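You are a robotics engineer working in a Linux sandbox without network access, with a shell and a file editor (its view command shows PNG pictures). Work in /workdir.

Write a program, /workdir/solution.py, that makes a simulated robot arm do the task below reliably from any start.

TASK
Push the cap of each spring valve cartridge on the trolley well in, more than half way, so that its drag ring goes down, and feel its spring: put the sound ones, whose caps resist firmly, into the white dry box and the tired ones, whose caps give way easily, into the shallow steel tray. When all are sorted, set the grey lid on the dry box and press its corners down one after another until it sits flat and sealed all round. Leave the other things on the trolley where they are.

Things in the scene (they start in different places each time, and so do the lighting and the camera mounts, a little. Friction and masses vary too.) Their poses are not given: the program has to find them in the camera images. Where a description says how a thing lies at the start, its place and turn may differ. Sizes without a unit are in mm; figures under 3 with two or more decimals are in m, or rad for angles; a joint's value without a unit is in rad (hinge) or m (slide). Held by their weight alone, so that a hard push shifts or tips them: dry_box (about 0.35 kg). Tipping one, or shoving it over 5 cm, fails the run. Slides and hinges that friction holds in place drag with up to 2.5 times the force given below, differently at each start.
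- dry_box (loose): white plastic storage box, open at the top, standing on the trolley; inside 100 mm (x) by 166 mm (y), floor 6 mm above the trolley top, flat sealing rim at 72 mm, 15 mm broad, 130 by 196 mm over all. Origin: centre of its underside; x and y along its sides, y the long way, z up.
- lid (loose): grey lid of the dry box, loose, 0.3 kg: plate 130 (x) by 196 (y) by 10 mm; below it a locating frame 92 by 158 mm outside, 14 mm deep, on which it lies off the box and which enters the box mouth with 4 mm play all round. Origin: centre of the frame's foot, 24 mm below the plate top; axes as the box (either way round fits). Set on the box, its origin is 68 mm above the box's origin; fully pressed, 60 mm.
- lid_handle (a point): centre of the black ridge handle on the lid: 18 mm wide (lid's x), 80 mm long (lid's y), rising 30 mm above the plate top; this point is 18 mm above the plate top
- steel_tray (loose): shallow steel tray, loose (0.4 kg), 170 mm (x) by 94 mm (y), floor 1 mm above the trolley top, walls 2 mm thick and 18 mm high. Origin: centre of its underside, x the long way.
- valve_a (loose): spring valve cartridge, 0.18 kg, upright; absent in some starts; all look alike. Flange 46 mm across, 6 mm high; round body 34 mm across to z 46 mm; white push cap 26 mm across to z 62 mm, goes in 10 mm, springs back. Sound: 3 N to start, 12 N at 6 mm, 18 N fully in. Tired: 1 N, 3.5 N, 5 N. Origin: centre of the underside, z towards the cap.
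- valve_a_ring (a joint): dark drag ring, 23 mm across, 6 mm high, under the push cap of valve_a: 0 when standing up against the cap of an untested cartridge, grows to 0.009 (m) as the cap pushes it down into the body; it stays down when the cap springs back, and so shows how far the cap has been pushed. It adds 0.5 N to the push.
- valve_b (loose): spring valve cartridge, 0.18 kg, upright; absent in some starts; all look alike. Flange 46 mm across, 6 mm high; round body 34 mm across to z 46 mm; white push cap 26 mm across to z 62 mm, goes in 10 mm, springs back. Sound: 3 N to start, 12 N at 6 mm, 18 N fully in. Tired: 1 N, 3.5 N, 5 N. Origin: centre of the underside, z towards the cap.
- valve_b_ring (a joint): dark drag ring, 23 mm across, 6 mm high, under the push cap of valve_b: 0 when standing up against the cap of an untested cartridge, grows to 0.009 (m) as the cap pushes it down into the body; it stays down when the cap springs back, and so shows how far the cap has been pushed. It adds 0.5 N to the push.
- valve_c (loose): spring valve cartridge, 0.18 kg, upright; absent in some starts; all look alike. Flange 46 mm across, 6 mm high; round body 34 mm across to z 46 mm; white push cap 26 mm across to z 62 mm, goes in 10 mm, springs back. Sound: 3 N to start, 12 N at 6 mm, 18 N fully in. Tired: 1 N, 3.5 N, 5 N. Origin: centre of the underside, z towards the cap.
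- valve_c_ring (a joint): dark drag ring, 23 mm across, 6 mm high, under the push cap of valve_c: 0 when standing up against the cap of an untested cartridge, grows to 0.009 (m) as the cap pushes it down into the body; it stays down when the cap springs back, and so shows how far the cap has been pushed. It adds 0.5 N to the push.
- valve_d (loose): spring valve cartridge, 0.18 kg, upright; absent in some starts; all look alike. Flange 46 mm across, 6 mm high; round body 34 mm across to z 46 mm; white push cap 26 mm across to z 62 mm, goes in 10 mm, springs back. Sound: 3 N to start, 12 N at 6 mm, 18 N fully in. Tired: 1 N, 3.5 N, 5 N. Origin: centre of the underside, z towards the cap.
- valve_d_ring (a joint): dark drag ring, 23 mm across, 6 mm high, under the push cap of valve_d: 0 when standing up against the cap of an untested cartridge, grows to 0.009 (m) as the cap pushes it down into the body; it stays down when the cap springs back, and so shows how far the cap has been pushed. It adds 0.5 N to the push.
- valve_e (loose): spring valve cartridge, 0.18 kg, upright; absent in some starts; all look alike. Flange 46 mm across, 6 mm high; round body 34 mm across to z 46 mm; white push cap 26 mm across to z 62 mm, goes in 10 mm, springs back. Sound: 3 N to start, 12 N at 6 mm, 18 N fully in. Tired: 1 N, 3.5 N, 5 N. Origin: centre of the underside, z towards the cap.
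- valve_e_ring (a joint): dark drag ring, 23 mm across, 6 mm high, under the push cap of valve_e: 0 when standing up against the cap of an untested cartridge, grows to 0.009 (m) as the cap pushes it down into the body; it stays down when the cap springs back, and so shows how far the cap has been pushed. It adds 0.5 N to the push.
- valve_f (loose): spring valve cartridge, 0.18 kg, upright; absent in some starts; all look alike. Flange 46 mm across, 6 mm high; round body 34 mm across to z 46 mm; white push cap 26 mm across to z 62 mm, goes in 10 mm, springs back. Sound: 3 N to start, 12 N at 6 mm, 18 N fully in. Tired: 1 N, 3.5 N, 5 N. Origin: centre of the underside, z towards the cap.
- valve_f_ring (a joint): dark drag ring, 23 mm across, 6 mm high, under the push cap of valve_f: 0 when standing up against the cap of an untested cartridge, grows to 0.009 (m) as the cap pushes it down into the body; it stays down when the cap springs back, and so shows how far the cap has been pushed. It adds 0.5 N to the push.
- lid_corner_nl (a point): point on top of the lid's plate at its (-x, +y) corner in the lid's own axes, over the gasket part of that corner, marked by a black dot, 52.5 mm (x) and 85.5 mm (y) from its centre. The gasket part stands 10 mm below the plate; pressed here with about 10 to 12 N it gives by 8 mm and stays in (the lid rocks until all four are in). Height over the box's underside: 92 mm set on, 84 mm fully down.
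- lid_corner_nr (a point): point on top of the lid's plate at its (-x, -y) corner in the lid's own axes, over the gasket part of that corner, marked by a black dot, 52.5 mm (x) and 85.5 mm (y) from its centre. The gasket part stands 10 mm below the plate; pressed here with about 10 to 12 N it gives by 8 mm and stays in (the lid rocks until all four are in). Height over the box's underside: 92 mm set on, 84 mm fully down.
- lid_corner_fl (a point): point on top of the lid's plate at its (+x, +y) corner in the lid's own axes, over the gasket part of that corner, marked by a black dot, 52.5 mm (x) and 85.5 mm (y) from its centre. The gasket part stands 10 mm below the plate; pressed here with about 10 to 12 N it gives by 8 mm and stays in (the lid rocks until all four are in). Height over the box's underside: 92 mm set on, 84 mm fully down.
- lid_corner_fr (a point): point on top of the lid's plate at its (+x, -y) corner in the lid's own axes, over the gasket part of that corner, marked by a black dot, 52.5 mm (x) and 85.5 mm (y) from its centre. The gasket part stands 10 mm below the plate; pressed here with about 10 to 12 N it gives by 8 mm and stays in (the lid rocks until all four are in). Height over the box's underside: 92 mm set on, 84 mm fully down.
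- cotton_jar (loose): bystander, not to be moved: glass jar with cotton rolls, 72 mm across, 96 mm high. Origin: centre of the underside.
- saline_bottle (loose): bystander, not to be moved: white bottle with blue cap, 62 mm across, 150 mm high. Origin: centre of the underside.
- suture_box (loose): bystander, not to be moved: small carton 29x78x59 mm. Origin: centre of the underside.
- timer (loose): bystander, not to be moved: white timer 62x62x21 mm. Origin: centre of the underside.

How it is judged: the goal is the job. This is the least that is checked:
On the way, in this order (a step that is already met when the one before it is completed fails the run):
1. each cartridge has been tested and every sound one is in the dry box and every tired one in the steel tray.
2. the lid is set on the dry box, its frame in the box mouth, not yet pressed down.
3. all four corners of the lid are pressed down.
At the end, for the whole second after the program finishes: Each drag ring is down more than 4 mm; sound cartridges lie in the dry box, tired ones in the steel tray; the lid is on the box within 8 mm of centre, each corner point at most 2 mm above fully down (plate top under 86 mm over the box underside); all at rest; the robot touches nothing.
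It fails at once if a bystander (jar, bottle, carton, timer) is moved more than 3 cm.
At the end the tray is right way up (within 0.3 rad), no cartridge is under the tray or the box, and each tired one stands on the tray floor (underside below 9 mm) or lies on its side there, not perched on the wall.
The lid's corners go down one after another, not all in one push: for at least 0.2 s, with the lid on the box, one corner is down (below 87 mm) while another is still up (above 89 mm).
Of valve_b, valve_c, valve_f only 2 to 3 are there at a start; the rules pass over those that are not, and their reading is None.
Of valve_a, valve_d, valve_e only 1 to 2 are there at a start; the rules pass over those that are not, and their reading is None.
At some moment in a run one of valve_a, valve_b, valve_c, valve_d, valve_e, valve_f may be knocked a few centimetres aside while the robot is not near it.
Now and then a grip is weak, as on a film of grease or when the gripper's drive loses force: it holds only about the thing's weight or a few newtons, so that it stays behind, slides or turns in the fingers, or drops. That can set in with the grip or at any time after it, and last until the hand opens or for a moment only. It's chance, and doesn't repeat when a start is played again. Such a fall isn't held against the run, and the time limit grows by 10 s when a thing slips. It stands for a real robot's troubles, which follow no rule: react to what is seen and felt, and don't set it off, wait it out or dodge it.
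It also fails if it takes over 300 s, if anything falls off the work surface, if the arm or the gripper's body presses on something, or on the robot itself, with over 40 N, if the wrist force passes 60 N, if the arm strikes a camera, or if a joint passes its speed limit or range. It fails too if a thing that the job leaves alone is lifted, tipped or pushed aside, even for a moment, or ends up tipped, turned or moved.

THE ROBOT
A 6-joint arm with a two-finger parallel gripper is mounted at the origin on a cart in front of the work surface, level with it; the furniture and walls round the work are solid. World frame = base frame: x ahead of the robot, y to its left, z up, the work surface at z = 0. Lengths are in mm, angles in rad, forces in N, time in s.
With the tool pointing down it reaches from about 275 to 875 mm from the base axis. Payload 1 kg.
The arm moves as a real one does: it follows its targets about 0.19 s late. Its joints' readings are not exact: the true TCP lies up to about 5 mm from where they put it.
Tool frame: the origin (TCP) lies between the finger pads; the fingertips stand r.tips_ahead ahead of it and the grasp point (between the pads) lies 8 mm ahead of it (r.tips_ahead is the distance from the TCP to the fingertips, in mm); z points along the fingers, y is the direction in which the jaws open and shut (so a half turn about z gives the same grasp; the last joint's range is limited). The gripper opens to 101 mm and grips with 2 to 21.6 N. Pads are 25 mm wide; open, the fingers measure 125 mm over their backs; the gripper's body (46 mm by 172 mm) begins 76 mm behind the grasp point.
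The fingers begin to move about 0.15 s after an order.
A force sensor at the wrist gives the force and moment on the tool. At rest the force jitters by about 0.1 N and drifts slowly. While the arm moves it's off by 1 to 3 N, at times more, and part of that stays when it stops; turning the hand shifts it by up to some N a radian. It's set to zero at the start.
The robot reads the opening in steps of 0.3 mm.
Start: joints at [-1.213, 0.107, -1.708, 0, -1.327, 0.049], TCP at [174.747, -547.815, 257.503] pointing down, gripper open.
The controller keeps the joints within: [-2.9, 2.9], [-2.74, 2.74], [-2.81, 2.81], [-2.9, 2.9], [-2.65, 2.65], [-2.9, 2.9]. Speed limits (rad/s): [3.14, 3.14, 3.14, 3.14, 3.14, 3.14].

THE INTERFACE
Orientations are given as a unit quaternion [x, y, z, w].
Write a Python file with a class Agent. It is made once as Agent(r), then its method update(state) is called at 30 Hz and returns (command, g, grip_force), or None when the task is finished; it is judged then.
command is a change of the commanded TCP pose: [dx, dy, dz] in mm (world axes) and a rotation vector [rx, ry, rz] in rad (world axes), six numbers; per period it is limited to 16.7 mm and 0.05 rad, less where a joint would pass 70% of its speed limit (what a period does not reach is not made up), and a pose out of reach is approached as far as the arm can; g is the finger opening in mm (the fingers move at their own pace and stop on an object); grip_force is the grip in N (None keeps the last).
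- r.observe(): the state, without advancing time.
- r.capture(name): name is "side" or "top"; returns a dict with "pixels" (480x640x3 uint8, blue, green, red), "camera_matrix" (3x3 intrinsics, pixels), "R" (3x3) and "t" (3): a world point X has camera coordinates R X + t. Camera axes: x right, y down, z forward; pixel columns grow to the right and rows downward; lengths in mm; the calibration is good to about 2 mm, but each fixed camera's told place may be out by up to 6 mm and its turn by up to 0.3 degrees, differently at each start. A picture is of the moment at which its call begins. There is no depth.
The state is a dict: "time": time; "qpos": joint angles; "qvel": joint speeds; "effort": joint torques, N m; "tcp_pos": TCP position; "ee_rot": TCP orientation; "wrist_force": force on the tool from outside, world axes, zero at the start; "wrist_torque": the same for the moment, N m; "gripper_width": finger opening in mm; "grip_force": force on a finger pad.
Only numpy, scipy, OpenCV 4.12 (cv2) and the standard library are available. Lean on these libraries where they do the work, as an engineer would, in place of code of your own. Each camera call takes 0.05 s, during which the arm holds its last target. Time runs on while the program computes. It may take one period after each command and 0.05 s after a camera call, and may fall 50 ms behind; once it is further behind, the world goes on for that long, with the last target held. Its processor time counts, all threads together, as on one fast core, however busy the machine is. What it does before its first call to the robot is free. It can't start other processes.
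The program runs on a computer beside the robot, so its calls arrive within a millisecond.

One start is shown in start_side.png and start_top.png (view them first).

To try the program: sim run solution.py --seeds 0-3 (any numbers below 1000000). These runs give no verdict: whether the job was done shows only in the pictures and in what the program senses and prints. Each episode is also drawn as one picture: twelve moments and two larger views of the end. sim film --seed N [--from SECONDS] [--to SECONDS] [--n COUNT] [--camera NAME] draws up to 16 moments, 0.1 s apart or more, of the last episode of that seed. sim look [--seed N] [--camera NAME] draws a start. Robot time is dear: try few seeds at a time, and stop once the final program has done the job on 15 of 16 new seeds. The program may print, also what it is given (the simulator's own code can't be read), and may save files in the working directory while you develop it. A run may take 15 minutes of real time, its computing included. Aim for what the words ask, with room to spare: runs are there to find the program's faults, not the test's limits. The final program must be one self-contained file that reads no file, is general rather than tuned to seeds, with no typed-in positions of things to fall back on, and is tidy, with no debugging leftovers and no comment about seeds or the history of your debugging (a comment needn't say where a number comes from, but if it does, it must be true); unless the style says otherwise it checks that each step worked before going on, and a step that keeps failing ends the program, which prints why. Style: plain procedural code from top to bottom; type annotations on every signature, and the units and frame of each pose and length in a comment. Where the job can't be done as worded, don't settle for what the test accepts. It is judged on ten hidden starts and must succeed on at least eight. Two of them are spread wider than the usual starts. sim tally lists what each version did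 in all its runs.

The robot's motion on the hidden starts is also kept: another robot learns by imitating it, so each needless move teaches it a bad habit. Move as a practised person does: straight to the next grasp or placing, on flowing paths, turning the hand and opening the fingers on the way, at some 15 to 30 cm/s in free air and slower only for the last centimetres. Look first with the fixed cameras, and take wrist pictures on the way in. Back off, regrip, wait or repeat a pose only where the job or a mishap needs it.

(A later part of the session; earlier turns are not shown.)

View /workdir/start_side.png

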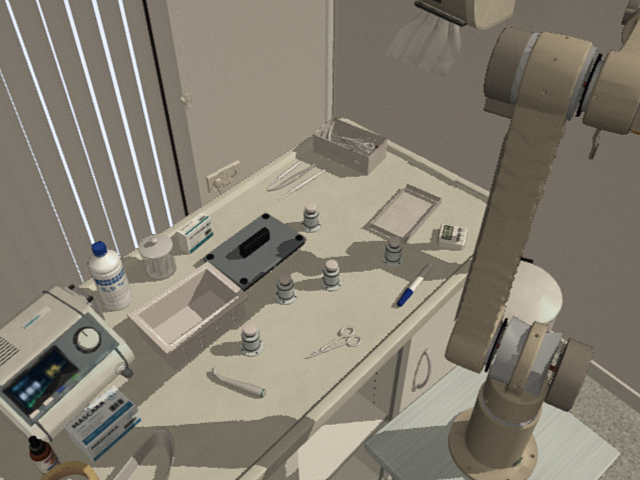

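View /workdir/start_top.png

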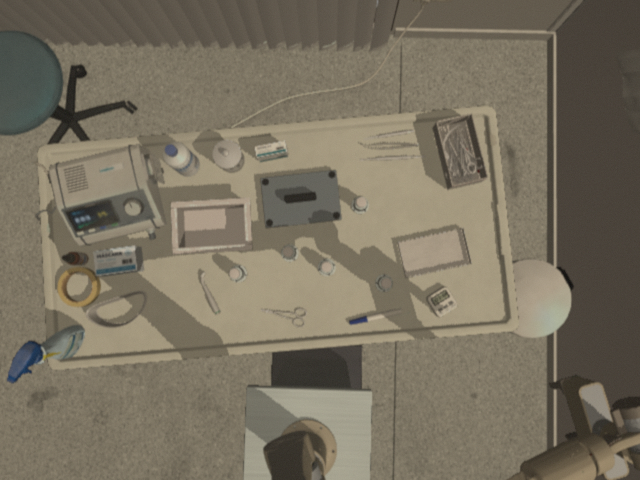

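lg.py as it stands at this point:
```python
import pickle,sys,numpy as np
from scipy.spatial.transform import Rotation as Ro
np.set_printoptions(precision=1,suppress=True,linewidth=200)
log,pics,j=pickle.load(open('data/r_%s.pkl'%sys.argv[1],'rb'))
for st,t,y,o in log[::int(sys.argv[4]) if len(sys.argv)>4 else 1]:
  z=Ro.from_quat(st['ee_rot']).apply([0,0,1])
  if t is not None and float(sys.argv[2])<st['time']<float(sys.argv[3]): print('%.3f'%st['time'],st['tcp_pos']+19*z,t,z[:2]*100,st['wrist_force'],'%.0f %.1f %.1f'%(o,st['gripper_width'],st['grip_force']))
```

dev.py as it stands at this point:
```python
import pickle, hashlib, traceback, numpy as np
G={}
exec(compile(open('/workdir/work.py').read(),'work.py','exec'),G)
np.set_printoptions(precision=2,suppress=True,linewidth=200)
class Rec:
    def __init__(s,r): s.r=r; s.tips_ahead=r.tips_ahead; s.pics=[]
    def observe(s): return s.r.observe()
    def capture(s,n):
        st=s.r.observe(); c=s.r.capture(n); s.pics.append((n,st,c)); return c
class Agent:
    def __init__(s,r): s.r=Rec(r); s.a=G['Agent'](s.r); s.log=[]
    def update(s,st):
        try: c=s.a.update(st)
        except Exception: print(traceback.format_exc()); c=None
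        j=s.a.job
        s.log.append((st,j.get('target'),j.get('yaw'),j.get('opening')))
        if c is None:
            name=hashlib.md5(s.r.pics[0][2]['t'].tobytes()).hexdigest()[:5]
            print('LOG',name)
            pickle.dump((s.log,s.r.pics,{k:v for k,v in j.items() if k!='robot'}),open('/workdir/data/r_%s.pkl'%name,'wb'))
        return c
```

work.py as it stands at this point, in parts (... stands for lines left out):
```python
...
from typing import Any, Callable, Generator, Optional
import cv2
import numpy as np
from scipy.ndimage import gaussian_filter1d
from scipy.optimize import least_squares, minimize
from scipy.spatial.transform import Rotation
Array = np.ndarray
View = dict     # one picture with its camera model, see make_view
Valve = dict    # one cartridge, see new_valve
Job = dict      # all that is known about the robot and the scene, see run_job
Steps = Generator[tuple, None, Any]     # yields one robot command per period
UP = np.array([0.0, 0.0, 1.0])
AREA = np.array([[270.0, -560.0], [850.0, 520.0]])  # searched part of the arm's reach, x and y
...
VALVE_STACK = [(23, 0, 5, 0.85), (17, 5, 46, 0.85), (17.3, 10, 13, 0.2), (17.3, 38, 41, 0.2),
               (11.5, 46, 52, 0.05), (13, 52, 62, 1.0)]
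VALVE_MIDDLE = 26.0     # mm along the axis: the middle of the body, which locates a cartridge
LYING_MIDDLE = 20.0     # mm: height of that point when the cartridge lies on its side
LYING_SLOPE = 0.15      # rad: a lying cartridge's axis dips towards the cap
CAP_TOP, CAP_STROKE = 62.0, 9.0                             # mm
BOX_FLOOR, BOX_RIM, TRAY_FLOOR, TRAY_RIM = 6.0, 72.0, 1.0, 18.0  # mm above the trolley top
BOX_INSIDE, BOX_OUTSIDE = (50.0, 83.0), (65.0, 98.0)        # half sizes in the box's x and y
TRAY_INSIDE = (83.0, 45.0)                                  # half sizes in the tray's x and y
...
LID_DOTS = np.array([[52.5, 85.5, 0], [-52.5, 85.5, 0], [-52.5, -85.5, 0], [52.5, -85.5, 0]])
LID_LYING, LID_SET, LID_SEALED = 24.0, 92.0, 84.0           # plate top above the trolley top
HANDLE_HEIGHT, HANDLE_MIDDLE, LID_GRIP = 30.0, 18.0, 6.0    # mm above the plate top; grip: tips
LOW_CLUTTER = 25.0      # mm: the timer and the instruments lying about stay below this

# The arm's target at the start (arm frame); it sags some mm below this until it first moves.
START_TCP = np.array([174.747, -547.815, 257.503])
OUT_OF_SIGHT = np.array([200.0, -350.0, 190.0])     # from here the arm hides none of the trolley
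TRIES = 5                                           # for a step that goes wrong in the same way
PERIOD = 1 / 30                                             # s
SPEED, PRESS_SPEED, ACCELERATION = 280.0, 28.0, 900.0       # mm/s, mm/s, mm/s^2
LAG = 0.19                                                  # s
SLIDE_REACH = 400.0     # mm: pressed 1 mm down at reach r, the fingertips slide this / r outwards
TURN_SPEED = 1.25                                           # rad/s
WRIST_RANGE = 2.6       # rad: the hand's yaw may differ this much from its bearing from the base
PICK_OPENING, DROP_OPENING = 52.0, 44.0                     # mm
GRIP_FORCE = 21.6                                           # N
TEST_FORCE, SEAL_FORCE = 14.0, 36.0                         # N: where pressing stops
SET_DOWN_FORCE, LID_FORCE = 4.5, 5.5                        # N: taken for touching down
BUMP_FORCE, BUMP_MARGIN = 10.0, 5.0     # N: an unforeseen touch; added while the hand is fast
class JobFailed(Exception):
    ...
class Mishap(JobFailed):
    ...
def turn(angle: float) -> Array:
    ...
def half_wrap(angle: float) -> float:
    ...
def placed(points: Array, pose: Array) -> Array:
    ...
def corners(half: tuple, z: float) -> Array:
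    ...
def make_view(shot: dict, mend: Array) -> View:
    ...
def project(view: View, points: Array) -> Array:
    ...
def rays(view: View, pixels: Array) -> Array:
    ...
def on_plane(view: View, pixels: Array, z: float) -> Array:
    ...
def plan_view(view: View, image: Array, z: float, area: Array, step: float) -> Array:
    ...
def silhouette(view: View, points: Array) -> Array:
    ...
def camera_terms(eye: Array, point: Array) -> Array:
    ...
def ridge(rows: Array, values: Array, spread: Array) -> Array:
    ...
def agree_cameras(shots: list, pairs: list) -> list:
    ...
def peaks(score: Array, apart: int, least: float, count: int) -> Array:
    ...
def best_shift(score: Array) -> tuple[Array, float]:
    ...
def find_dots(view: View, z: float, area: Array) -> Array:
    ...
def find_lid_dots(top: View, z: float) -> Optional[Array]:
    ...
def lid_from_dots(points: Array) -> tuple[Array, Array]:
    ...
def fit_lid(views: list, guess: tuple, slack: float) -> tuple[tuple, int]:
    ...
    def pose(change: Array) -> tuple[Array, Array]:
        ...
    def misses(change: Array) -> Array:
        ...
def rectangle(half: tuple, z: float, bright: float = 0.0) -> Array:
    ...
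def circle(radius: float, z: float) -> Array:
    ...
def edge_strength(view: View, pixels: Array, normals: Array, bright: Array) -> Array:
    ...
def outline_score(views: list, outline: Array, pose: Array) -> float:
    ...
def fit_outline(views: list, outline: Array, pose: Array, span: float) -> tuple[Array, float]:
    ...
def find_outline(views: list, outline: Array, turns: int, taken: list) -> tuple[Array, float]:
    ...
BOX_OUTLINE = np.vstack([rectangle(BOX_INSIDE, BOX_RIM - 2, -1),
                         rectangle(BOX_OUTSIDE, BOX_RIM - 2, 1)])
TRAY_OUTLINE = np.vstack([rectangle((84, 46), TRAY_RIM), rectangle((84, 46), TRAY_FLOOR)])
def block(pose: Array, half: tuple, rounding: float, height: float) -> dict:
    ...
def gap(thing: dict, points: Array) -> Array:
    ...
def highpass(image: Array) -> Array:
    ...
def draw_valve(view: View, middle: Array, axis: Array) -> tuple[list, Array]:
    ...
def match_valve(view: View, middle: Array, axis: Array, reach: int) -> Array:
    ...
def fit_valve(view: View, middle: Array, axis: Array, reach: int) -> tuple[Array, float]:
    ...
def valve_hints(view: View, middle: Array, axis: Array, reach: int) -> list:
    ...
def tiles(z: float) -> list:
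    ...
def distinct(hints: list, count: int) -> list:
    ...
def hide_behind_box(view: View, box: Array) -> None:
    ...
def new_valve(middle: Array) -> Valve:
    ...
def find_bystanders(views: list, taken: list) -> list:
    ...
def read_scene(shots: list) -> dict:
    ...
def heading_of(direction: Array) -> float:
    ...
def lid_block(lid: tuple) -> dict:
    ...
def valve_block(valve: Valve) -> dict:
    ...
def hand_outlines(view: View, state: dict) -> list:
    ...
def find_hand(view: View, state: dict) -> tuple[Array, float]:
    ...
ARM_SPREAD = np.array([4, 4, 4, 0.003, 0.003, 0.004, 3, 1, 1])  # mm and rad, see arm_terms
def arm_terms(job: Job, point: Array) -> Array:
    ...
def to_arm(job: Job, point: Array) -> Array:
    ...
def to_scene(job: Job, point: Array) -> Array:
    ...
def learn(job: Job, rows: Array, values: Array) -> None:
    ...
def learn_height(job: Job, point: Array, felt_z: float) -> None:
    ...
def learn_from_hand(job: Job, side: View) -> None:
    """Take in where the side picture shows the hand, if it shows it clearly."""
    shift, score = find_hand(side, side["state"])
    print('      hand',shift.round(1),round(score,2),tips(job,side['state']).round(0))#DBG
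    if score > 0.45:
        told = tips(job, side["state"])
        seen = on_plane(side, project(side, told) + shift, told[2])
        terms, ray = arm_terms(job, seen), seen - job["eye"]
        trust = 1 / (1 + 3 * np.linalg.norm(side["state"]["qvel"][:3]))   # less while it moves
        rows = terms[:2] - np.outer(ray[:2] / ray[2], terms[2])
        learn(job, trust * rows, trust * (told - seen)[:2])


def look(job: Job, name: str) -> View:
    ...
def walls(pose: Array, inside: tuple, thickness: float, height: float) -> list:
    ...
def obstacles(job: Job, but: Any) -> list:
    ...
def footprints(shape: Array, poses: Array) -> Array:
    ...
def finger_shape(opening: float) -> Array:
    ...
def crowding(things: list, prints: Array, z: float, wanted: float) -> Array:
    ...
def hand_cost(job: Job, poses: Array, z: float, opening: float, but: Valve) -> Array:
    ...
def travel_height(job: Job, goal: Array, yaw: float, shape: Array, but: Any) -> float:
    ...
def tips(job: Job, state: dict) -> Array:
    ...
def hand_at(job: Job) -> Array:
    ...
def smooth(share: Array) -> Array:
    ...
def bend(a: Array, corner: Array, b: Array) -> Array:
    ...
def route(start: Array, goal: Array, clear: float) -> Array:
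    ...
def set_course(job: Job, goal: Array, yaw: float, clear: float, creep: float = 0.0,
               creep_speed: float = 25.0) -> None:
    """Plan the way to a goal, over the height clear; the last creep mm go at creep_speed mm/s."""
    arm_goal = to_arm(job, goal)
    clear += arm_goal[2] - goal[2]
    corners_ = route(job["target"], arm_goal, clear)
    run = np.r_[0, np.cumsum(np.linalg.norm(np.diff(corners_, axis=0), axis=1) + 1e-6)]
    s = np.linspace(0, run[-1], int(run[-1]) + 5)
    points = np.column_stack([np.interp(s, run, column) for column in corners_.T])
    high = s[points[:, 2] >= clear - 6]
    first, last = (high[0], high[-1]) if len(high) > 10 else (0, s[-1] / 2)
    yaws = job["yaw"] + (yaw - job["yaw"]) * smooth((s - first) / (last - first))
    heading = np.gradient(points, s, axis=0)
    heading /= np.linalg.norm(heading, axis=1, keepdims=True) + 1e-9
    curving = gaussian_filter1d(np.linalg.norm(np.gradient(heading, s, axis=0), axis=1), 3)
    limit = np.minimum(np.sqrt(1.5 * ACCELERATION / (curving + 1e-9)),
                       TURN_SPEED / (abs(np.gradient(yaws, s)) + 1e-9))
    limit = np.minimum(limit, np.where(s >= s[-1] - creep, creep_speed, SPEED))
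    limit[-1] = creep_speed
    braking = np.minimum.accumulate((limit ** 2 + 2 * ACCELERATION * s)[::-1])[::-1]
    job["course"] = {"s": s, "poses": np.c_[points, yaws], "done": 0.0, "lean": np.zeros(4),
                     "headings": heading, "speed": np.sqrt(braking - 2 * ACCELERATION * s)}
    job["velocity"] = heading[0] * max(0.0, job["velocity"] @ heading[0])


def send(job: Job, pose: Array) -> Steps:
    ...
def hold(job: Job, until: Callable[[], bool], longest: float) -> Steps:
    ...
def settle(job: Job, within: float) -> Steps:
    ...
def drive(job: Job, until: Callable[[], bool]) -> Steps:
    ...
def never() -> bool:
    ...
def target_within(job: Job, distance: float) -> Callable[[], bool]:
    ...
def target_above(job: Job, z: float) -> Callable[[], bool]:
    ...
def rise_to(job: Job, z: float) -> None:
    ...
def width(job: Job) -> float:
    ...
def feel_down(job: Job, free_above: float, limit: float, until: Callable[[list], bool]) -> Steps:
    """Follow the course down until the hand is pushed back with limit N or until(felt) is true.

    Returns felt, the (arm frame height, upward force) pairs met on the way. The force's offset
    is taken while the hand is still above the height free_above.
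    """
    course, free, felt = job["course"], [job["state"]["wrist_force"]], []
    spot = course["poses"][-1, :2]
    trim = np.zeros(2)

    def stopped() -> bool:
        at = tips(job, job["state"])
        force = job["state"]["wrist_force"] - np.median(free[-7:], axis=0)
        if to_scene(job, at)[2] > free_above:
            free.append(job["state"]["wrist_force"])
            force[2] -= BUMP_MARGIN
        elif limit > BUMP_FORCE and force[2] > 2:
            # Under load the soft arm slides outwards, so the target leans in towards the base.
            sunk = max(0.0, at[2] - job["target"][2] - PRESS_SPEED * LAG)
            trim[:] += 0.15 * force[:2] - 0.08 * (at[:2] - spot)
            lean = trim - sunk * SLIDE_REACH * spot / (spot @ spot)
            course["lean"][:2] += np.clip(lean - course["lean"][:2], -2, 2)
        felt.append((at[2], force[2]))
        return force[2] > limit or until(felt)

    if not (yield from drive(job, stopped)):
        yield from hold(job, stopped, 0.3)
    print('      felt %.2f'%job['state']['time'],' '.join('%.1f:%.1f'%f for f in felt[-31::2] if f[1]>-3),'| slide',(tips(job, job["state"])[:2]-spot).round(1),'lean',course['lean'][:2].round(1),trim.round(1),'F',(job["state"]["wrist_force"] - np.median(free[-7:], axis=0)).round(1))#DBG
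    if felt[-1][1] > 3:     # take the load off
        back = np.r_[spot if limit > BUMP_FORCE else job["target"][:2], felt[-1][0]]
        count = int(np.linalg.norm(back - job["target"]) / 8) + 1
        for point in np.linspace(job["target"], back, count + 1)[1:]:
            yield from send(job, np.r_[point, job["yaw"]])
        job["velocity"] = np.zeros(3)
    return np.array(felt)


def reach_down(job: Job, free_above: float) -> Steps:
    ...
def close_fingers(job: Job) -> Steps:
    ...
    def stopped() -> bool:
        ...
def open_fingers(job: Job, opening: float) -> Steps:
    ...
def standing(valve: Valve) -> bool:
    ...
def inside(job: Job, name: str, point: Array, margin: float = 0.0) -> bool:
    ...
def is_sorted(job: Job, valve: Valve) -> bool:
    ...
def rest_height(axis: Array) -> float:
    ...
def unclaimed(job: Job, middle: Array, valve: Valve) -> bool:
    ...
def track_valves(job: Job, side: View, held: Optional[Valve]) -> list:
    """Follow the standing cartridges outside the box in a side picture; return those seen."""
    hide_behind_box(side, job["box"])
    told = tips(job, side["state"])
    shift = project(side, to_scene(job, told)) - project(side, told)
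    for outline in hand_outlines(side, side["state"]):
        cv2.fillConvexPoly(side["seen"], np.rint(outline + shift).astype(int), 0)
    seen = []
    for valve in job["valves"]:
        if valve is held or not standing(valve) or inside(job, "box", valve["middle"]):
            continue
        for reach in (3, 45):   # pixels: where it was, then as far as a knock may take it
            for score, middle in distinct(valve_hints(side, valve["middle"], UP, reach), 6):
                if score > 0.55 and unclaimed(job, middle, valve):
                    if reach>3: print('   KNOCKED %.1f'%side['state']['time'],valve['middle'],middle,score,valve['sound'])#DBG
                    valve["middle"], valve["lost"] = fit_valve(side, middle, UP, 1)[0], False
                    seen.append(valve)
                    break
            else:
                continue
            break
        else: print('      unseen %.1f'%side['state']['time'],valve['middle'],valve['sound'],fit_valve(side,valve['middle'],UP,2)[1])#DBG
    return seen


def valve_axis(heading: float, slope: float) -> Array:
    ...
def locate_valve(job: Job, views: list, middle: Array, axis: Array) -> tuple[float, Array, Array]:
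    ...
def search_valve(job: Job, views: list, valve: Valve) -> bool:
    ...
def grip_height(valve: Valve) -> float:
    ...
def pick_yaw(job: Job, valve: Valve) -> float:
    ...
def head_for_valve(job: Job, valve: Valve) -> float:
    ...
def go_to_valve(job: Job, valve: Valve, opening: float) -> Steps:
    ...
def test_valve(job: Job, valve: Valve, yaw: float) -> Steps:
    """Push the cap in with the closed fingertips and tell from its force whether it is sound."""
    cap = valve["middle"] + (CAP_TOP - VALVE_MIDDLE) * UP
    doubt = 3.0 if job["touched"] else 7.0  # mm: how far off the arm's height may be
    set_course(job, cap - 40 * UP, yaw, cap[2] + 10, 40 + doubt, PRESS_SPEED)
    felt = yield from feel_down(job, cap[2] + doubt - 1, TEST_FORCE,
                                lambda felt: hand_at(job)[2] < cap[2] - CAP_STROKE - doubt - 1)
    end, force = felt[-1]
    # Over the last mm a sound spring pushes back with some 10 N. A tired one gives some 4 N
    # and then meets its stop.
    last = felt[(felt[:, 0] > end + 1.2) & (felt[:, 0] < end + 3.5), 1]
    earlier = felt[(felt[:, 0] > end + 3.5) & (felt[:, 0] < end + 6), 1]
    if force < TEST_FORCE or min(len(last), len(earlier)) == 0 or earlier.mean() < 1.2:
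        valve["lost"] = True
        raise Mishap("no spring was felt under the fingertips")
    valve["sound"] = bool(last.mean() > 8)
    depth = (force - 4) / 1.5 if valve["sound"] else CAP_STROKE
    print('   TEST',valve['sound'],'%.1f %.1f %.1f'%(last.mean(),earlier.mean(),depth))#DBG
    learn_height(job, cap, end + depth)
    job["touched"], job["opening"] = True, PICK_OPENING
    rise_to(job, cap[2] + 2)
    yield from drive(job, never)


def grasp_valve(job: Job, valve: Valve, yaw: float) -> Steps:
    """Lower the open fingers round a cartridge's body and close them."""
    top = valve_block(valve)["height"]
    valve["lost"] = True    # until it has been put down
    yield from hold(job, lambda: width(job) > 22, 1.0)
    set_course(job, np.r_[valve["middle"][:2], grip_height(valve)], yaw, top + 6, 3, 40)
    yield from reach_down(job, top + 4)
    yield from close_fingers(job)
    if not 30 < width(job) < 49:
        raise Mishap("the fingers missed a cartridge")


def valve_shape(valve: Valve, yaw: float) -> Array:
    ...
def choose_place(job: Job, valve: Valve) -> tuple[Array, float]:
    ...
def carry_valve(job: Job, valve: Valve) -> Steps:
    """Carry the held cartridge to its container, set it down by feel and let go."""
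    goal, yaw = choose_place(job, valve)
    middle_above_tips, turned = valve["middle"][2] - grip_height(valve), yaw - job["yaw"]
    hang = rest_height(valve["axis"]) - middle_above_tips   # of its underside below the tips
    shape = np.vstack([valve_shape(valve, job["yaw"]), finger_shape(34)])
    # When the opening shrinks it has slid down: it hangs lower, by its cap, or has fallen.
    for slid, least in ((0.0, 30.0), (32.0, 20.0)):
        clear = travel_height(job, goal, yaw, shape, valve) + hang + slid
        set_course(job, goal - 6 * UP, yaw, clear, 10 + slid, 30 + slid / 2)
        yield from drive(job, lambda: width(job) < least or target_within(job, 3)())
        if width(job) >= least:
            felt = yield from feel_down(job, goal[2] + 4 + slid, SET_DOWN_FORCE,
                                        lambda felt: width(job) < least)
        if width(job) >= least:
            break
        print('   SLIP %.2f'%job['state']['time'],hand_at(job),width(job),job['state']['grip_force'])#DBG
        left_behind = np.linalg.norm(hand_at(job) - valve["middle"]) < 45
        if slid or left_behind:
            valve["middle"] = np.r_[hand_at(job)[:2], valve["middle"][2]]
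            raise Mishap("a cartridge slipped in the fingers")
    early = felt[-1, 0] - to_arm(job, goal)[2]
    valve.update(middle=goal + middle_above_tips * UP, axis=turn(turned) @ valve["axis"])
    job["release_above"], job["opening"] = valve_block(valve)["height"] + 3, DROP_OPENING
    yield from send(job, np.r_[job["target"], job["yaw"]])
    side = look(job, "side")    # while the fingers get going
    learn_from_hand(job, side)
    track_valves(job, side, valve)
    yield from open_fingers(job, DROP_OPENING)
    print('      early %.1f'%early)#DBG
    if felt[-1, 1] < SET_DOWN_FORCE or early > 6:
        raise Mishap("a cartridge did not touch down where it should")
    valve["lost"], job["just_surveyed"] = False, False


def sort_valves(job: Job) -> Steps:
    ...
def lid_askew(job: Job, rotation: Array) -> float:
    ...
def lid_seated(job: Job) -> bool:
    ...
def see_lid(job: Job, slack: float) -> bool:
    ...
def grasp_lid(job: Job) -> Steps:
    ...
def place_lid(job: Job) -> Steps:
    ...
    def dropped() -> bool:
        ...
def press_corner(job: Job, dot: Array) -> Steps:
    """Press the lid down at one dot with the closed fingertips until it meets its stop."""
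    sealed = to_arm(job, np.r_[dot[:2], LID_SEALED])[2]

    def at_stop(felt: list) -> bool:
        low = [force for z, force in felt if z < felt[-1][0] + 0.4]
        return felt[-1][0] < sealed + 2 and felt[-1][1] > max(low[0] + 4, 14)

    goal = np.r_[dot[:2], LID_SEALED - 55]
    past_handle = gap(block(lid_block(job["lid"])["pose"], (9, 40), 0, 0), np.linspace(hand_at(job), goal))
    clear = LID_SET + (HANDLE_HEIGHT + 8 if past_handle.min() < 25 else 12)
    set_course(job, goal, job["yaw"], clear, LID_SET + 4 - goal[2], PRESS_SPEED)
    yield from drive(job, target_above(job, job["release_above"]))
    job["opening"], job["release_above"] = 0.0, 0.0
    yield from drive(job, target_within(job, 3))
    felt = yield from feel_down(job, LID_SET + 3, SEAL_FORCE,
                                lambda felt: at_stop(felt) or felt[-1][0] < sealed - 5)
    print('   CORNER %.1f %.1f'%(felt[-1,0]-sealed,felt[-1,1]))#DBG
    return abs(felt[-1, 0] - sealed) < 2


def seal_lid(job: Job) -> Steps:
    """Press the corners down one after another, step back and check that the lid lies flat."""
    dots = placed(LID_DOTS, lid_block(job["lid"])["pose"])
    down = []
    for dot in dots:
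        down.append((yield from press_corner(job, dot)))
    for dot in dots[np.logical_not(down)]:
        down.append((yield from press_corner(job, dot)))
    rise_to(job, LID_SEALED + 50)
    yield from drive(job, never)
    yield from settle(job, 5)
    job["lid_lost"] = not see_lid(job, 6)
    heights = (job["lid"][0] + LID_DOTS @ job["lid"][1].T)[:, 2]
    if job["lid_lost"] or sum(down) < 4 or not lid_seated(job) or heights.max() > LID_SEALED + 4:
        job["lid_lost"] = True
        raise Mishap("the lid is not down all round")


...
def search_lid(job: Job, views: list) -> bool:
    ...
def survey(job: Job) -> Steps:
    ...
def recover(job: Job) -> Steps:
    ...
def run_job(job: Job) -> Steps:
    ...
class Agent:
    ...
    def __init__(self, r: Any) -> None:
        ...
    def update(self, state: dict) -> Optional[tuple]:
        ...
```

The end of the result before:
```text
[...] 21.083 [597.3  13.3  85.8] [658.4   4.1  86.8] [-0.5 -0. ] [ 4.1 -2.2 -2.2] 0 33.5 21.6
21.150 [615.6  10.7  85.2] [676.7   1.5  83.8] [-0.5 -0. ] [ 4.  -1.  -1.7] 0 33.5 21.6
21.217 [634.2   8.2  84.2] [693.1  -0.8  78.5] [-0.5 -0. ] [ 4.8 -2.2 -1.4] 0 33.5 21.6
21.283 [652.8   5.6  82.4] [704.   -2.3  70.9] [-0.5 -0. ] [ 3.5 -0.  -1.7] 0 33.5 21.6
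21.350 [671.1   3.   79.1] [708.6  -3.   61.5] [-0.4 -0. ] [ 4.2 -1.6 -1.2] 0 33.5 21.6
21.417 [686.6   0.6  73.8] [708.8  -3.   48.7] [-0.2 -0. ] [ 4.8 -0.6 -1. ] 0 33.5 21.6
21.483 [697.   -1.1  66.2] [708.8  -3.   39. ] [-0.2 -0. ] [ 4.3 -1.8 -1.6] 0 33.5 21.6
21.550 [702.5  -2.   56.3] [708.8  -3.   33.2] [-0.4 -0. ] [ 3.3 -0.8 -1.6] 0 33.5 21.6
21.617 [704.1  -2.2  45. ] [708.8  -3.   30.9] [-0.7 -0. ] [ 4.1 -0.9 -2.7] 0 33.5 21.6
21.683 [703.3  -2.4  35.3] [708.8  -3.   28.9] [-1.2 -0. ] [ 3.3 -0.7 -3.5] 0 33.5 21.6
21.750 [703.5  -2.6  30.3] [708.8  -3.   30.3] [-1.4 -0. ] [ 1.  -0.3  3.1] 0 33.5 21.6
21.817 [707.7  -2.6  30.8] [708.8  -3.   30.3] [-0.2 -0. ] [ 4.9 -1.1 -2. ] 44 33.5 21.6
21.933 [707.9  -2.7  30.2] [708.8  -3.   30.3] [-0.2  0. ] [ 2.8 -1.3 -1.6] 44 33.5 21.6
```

```bash
cd /workdir; cat > ed.py <<'E'
s=open('/workdir/work.py').read()
def rep(a,b):
    global s
    assert s.count(a)==1,(a,s.count(a)); s=s.replace(a,b)
def span(a,b,new):
    global s
    i=s.index(a); j=s.index(b,i) if b else len(s); s=s[:i]+new+s[j:]
def save(): open('/workdir/work.py','w').write(s)
E
python3 - <<'E'
exec(open('ed.py').read())
rep('''    job["touched"], job["opening"] = True, PICK_OPENING
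    rise_to(job, cap[2] + 2)
    yield from drive(job, never)
''','''    job["touched"] = True
    rise_to(job, cap[2] + 6)
    yield from drive(job, never)
    # Fingers that open while they touch the cap drag the cartridge along.
    yield from hold(job, lambda: hand_at(job)[2] > cap[2] - 2, 0.6)
    job["opening"] = PICK_OPENING
''')
rep("lambda: width(job) > 22, 1.0","lambda: width(job) > 10, 1.0")
rep('''    side = look(job, "side")    # while the fingers get going
    learn_from_hand(job, side)
    track_valves(job, side, valve)
''','''    track_valves(job, look(job, "side"), valve)     # while the fingers get going
''')
rep('''    if score > 0.45:
        told = tips(job, side["state"])
        seen = on_plane(side, project(side, told) + shift, told[2])
        terms, ray = arm_terms(job, seen), seen - job["eye"]
        trust = 1 / (1 + 3 * np.linalg.norm(side["state"]["qvel"][:3]))   # less while it moves
        rows = terms[:2] - np.outer(ray[:2] / ray[2], terms[2])
        learn(job, trust * rows, trust * (told - seen)[:2])''','''    told = tips(job, side["state"])
    seen = on_plane(side, project(side, told) + shift, told[2])
    terms, ray = arm_terms(job, seen), seen - job["eye"]
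    rows, values = terms[:2] - np.outer(ray[:2] / ray[2], terms[2]), (told - seen)[:2]
    surprise = np.linalg.norm(values - rows @ job["arm_error"])
    if score > 0.65 or (score > 0.45 and (surprise < 6 or not job["touched"])):
        learn(job, rows / 1.5, values / 1.5)    # good to 1.5 mm''')
rep("hang + slid\n        set_course(job, goal - 6 * UP, yaw, clear, 10 + slid, 30 + slid / 2)","hang + slid + 5\n        set_course(job, goal - 6 * UP, yaw, clear, 14 + slid, 35 + slid / 2)")
rep("goal[2] + 4 + slid, SET_DOWN","goal[2] + 6 + slid, SET_DOWN")
rep("early > 6","early > 7")
rep('''    limit = np.minimum(limit, np.where(s >= s[-1] - creep, creep_speed, SPEED))
''','''    limit = np.minimum(limit, np.where(heading[:, 2] < -0.8, DESCENT_SPEED, SPEED))
    limit = np.where(s >= s[-1] - creep, np.minimum(limit, creep_speed), limit)
''')
rep('''SPEED, PRESS_SPEED, ACCELERATION = 280.0, 28.0, 900.0       # mm/s, mm/s, mm/s^2''','''SPEED, DESCENT_SPEED, PRESS_SPEED = 280.0, 160.0, 28.0      # mm/s
ACCELERATION = 900.0                                        # mm/s^2''')
rep("felt[-1][0] < sealed + 2 and","felt[-1][0] < sealed + 3 and")
rep("return abs(felt[-1, 0] - sealed) < 2","return abs(felt[-1, 0] - sealed) < 3")
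rep('''or sum(down) < 4 or not lid_seated(job) or heights.max() > LID_SEALED + 4:''','''or sum(down) < 4 or heights.max() > LID_SEALED + 2.5:''')
rep("    if felt[-1][1] > 3:     # take the load off","    if felt[-1][1] > 3:     # take the load off")
rep("""print('      felt %.2f'%job['state']['time'],' '.join('%.1f:%.1f'%f for f in felt[-31::2] if f[1]>-3),'| slide',(tips(job, job["state"])[:2]-spot).round(1),'lean',course['lean'][:2].round(1),trim.round(1),'F',(job["state"]["wrist_force"] - np.median(free[-7:], axis=0)).round(1))#DBG""",
"""print('      felt %.2f'%job['state']['time'],' '.join('%.1f:%.1f'%f for f in felt[-16::3] if f[1]>-3),'| slide',(tips(job, job["state"])[:2]-spot).round(1))#DBG""")
rep('''    yield from reach_down(job, top + 4)
''','''    yield from reach_down(job, top + 8)
''')
save()
E
sim run dev.py --seeds 3-6 2>&1 | grep -v '^ *v ' > out.txt; grep -v -e felt -e ' hand \[' -e closed out.txt
```

```text
seed 3: ran (50.73 s, 0.88 s of it while the program computed)
  peaks (forces smoothed over 0.04 s; joint_speed as a share of its limit): {'wrist_N': 21.37, 'joint_speed': 0.25}
  printed:
    box 0.6369160526859728 tray 0.7043991640834169
          learn 2.67 [2.3 0.2] surprise [2.3 0.2]
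       TEST True 10.7 7.6 6.8
          learn 3.96 [2.8] surprise [2.6]
          place [  0. -53.   0.] -0.02 cost -0.3
          unseen 8.5 [621.3  110.85  26.  ] None 0.04013547673821449
          early 1.2
          learn 9.44 [3.1 1.7] surprise [0.9 0.8]
       TEST False 4.9 4.4 9.0
          learn 10.79 [2.8] surprise [0.4]
          place [42.  0.  0.] 0.00 cost -0.9
          early 1.4
          learn 14.97 [4.1 0.6] surprise [ 1.  -0.2]
       TEST False 5.5 4.4 9.0
          learn 16.32 [3.] surprise [0.2]
          place [-42.   0.   0.] 0.00 cost -1.0
          early 1.4
          learn 20.61 [3.6 0.6] surprise [ 0.6 -0.2]
       TEST True 10.8 7.6 7.2
          learn 21.79 [3.1] surprise [0.4]
          place [ 0. 53.  0.] 0.00 cost -0.4
          early 1.3
          learn 27.48 [2.9 1.2] surprise [-0.  -0.2]
       TEST True 10.8 7.1 6.7
          learn 28.69 [2.7] surprise [-0.1]
          place [0. 0. 0.] 0.00 cost 0.5
          early 0.8
          learn 34.88 [3.2 0.7] surprise [-0.3  0.4]
       HELD 6 [ 2.3 -1.4 -9.5] [0.4 1.6] 0.012
       LID 5 [0.5 0.5] -0.005 [91.  91.  90.3 90.4]
       CORNER 1.0 19.3
       CORNER 0.7 15.3
       CORNER 1.1 15.7
       CORNER 0.2 16.6
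       LID 6 [-1.2  1.3] -0.015 [85.3 84.  83.3 84.6]
    Done: the cartridges are sorted and the lid is sealed.
    LOG 29206
seed 4: ran (38.25 s, 0.87 s of it while the program computed)
  peaks (forces smoothed over 0.04 s; joint_speed as a share of its limit): {'wrist_N': 19.26, 'joint_speed': 0.5}
  printed:
    box 0.5369077453046629 tray 0.7193915290656592
          learn 3.07 [ 6.  -2.2] surprise [ 6.  -2.2]
       TEST True 11.0 7.5 7.0
          learn 4.52 [2.7] surprise [1.7]
          place [ 0. 53.  0.] 0.00 cost -1.2
          early 4.2
          learn 8.97 [ 6.9 -1.4] surprise [0.8 0.3]
       TEST False 4.4 3.3 9.0
          learn 10.18 [2.5] surprise [0.]
          place [42.  0.  0.] 0.00 cost -0.7
          early 1.9
          learn 15.93 [ 5.8 -0.9] surprise [0.  0.2]
       TEST True 11.1 7.7 7.0
          learn 17.15 [2.8] surprise [0.3]
          place [  0. -53.   0.] 0.00 cost -0.9
          early 1.2
          learn 23.00 [5.6 0.9] surprise [-0.7  1.4]
       HELD 5 [ 1.4 -2.3 -8.1] [ 0.8 -1.3] -0.001
       LID 5 [-0.3 -0.7] 0.010 [91.4 90.6 91.5 92.3]
       CORNER 1.5 17.7
       CORNER 1.2 15.5
       CORNER 1.7 15.3
       CORNER 0.5 15.1
       LID 6 [-0.1 -1.1] 0.005 [83.6 82.9 83.9 84.7]
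    Done: the cartridges are sorted and the lid is sealed.
    LOG 33991
seed 5: ran (37.48 s, 0.89 s of it while the program computed)
  peaks (forces smoothed over 0.04 s; joint_speed as a share of its limit): {'wrist_N': 21.11, 'joint_speed': 0.23}
  printed:
    box 0.5468143699008767 tray 0.6984058502755308
          learn 3.16 [ 5.1 -1.6] surprise [ 5.1 -1.6]
       TEST True 10.6 7.1 6.7
          learn 4.64 [3.4] surprise [2.6]
          place [ 0. 53.  0.] -0.03 cost -1.0
          early 0.0
          learn 9.62 [ 4.5 -1.4] surprise [-0.2 -0.2]
       TEST False 4.0 3.3 9.0
          learn 11.01 [2.8] surprise [-0.2]
          place [-42.   0.   0.] 0.00 cost -0.2
          early 1.6
          learn 16.69 [3.2 0.1] surprise [-0.8  0.8]
       TEST True 10.9 7.8 6.8
          learn 17.98 [2.6] surprise [-0.]
          place [  0. -53.   0.] 0.00 cost -1.3
          early 0.5
          learn 22.76 [ 3.6 -0.1] surprise [-0.5  0.3]
       HELD 7 [-0.6  1.7 -6.5] [ 0.7 -0.1] 0.010
       LID 7 [-0.2  0.3] -0.003 [91.8 91.8 91.7 91.7]
       CORNER 1.2 19.7
       CORNER 0.3 16.3
       CORNER 0.3 17.2
       CORNER -0.2 16.8
       LID 6 [-0.6  1. ] -0.013 [83.9 83.9 82.4 82.4]
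    Done: the cartridges are sorted and the lid is sealed.
    LOG f57d3
seed 6: ran (55.02 s, 0.93 s of it while the program computed)
  peaks (forces smoothed over 0.04 s; joint_speed as a share of its limit): {'wrist_N': 21.1, 'joint_speed': 0.24}
  printed:
    box 0.5958422345028117 tray 0.6716563102311301
          learn 2.80 [ 1.5 -1.4] surprise [ 1.5 -1.4]
       TEST False 4.6 3.5 9.0
          learn 4.12 [2.5] surprise [2.1]
          place [-42.   0.   0.] 0.00 cost 0.2
          early 2.4
          learn 10.13 [ 1.4 -0.3] surprise [-0.   0.2]
       TEST True 10.8 7.6 7.1
          learn 11.38 [3.1] surprise [1.]
          place [ 0. 53.  0.] -0.08 cost -0.2
          early 1.3
          learn 17.23 [ 1.4 -0.6] surprise [-0.2  0.5]
       TEST False 5.3 4.2 9.0
          learn 18.45 [2.5] surprise [-0.1]
          place [42.  0.  0.] 0.00 cost -0.1
          unseen 22.9 [590.59 270.06  27.  ] False 0.4751492142677307
          early 1.7
          learn 24.10 [ 1.5 -0.9] surprise [ 0.2 -0.5]
       TEST True 10.1 5.9 6.7
          learn 25.25 [3.] surprise [0.3]
          place [  0. -53.   0.] 0.00 cost 0.0
          early 2.0
          learn 32.20 [ 0.9 -0.2] surprise [-0.5  0.8]
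       TEST True 10.3 5.6 6.8
          learn 33.35 [3.2] surprise [0.4]
          place [0. 0. 0.] 0.00 cost 1.0
          early 1.7
          learn 39.50 [0.5 0.2] surprise [-0.9  0.8]
       HELD 5 [ 1.   0.  -8.3] [0.2 0. ] -0.000
       LID 5 [0.4 0.1] 0.002 [91.7 92.  90.8 90.5]
       CORNER 2.1 17.0
       CORNER 0.9 16.2
       CORNER 1.4 19.5
       CORNER 1.3 14.4
       LID 5 [-0.5  0.5] 0.005 [84.5 83.8 84.5 85.1]
    Done: the cartridges are sorted and the lid is sealed.
    LOG df259
seed 3 drawn, picture: /workdir/pics/film_22_3.png
seed 4 drawn, picture: /workdir/pics/film_22_4.png
seed 5 drawn, picture: /workdir/pics/film_22_5.png
seed 6 drawn, picture: /workdir/pics/film_22_6.png
4 run
```

```bash
cd /workdir; sed -n '/^seed 4: ran/,/early/p' out.txt; python3 lg.py 33991 5.2 8.4 2
```

View /workdir/pics/film_22_6.png

```text
seed 4: ran (38.25 s, 0.87 s of it while the program computed)
  peaks (forces smoothed over 0.04 s; joint_speed as a share of its limit): {'wrist_N': 19.26, 'joint_speed': 0.5}
  printed:
    box 0.5369077453046629 tray 0.7193915290656592
          hand [1.6 2.9] 0.71 [ 485. -176.  123.]
          learn 3.07 [ 6.  -2.2] surprise [ 6.  -2.2]
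          felt 4.42 64.2:5.1 62.0:7.5 60.8:9.5 59.7:11.6 58.6:12.5 57.6:14.5 | slide [ 0.2 -0.5]
       TEST True 11.0 7.5 7.0
          learn 4.52 [2.7] surprise [1.7]
          felt 5.48 68.4:0.0 69.2:-0.1 68.5:0.4 61.9:1.4 46.7:-0.5 | slide [-1.5  0.1]
          closed 5.88 33.528000000000006 21.59984439611435
          place [ 0. 53.  0.] 0.00 cost -1.2
          felt 7.88 37.9:0.7 36.6:5.7 | slide [ 1.5 -0.3]
          early 4.2
5.217 [ 532.4 -133.7   68.5] [ 530.8 -132.6   44.9] [ 0.2 -0. ] [-0.3  2.2  0.2] 52 39.6 0.0
5.283 [ 534.4 -134.1   65.2] [ 530.8 -132.6   35.5] [ 0.7 -0.2] [0.1 1.9 1.2] 52 48.3 0.0
5.350 [ 533.9 -133.6   57.5] [ 530.8 -132.6   30.1] [ 0.6 -0.1] [-1.1  1.7  0.2] 52 51.1 0.0
5.417 [ 531.7 -133.    46.7] [ 530.8 -132.6   27.5] [ 0.1 -0. ] [-0.8  2.3 -0.7] 52 51.8 0.0
5.483 [ 529.3 -132.5   37.1] [ 530.8 -132.6   26.5] [-0.4  0.1] [-0.3  1.5 -1.3] 0 51.8 0.0
5.550 [ 529.  -132.4   31.3] [ 530.8 -132.6   26.5] [-0.5  0.1] [-0.7  2.1 -0.9] 0 52.1 0.0
5.617 [ 530.  -132.5   28.7] [ 530.8 -132.6   26.5] [-0.2  0.1] [-0.3  2.2 -0.5] 0 52.1 0.0
5.683 [ 530.7 -132.6   27.7] [ 530.8 -132.6   26.5] [-0.1  0. ] [-0.3  2.2 -0.1] 0 49.0 0.0
5.750 [ 531.1 -132.7   27.4] [ 530.8 -132.6   26.5] [ 0. -0.] [-0.3  2.1 -0.1] 0 40.9 0.0
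5.817 [ 531.1 -132.7   27.3] [ 530.8 -132.6   26.5] [ 0. -0.] [-0.6  2.   0.4] 0 33.5 21.6
5.883 [ 531.1 -132.7   27.3] [ 530.8 -132.6   27.5] [ 0.1 -0. ] [-1.   2.2  0.5] 0 33.5 21.6
5.950 [ 531.1 -132.7   27.3] [ 530.8 -132.6   32.5] [ 0.1 -0. ] [-1.   2.2  0.7] 0 33.5 21.6
6.017 [ 531.1 -132.7   27.3] [ 530.8 -132.6   41.5] [ 0.1 -0. ] [-0.7  2.2  0.5] 0 33.5 19.7
6.083 [ 530.4 -132.5   27.6] [ 530.8 -132.6   54.5] [-0.1  0. ] [ 0.5  1.8 -2.3] 0 33.5 16.2
6.150 [ 526.9 -131.7   30.6] [ 530.8 -132.6   71.5] [-0.9  0.2] [-0.6  2.  -4.2] 0 33.5 21.6
6.217 [ 525.7 -131.4   38.1] [ 530.8 -132.6   89.9] [-1.1  0.3] [-0.3  2.5 -3.4] 0 33.5 21.6
6.283 [ 527.  -131.7   51.4] [ 530.8 -132.6  104.9] [-0.9  0.2] [-1.8  1.7 -2.9] 0 33.5 21.6
6.350 [ 529.  -132.1   68.2] [ 531.7 -132.1  115.8] [-0.4  0.1] [-1.7  1.5 -2.3] 0 33.5 21.6
6.417 [ 530.4 -132.3   85.2] [ 537.3 -128.8  123.5] [-0.1  0. ] [ 0.4  1.8 -1.9] 0 33.5 21.6
6.483 [ 531.2 -132.3   99.9] [ 548.3 -122.4  128.9] [ 0.1 -0. ] [-1.3  1.6 -1.3] 0 33.5 21.6
6.550 [ 533.1 -131.1  111.3] [ 563.4 -113.5  132. ] [ 0. -0.] [-0.5  1.5 -1. ] 0 33.5 21.6
6.617 [ 538.6 -127.7  119.6] [ 579.5 -104.1  133. ] [-0.1 -0. ] [-1.7  1.7 -1.8] 0 33.5 21.6
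6.683 [ 548.5 -121.9  125.9] [595.6 -94.7 132.8] [-0.  0.] [-2.1  1.4 -1.6] 0 33.5 21.6
6.750 [ 562.2 -114.5  130. ] [611.6 -85.3 131. ] [ 0.1 -0. ] [-1.5  2.  -1.1] 0 33.5 21.6
6.817 [ 576.9 -105.9  131.8] [625.1 -77.4 127. ] [0.1 0. ] [-0.6  2.7 -2.4] 0 33.5 21.6
6.883 [592.1 -96.9 131.5] [634.  -72.2 120.6] [0. 0.] [ 0.   3.  -1.4] 0 33.5 21.6
6.950 [607.3 -87.9 129.6] [637.5 -70.2 111.9] [0.1 0.1] [ 0.9  3.2 -0.3] 0 33.5 21.6
7.017 [620.1 -80.2 125.8] [637.5 -70.2 101.3] [0.2 0.1] [ 1.6  2.7 -1.3] 0 33.5 21.6
7.083 [628.9 -74.7 119.6] [637.5 -70.2  90.6] [0.2 0.1] [ 0.7  2.6 -2.1] 0 33.5 21.6
7.150 [633.3 -71.7 111.1] [637.5 -70.2  79.9] [0.  0.1] [ 0.6  1.7 -1.8] 0 33.5 21.6
7.217 [634.6 -70.7 101. ] [637.5 -70.2  69.3] [-0.2  0.1] [-0.4  1.6 -2.2] 0 33.5 21.6
7.283 [636.  -70.5  91. ] [637.5 -70.2  58.6] [-0.2  0.1] [ 0.6  2.1 -1.8] 0 33.5 21.6
7.350 [637.1 -70.5  81.4] [637.5 -70.2  48.6] [-0.1  0. ] [ 0.1  1.7 -1.6] 0 33.5 21.6
7.417 [637.7 -70.6  71.4] [637.5 -70.2  42.3] [0. 0.] [-0.2  2.4 -2. ] 0 33.5 21.6
7.483 [637.6 -70.6  60.8] [637.5 -70.2  39.5] [-0.  0.] [-0.6  1.7 -1.5] 0 33.5 21.6
7.550 [636.5 -70.5  51. ] [637.5 -70.2  37.1] [-0.3  0. ] [-0.1  2.  -1.9] 0 33.5 21.6
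7.617 [635.6 -70.3  43.9] [637.5 -70.2  34.8] [-0.5  0.1] [-0.7  2.1 -2.4] 0 33.5 21.6
7.683 [636.3 -70.3  40.4] [637.5 -70.2  32.5] [-0.3  0. ] [-0.4  2.  -2.4] 0 33.5 21.6
7.750 [637.9 -70.4  38.7] [637.5 -70.2  30.1] [ 0.1 -0. ] [ 0.   2.  -2.1] 0 33.5 21.6
7.817 [638.8 -70.4  37. ] [637.5 -70.2  27.8] [ 0.3 -0. ] [ 0.3  1.8 -1.9] 0 33.5 21.6
7.883 [639.1 -70.4  36.6] [637.5 -70.2  31.6] [ 0.2 -0.1] [-1.5  2.4  3.3] 0 33.5 21.6
7.950 [639.1 -70.4  36.6] [637.5 -70.2  36.6] [ 0.1 -0.1] [-4.1  3.1  8.4] 44 33.5 21.6
8.067 [639.1 -70.4  36.6] [637.5 -70.2  36.6] [ 0.3 -0.1] [-2.6  2.4  4.3] 44 33.5 21.6
8.133 [639.5 -70.4  36.4] [637.5 -70.2  37.6] [ 0.5 -0.1] [-0.5  2.  -0.3] 44 35.1 0.0
8.200 [639.1 -70.3  36. ] [637.5 -70.2  42.6] [ 0.4 -0.1] [ 0.2  2.1 -0.5] 44 41.1 0.0
8.267 [637.9 -70.3  36.2] [637.5 -70.2  51.6] [ 0.1 -0. ] [-0.4  2.4 -0.2] 44 43.4 0.0
8.333 [637.  -70.2  37.6] [637.5 -70.2  64.6] [-0.1 -0. ] [-0.2  2.8 -0.8] 44 43.9 0.0
```

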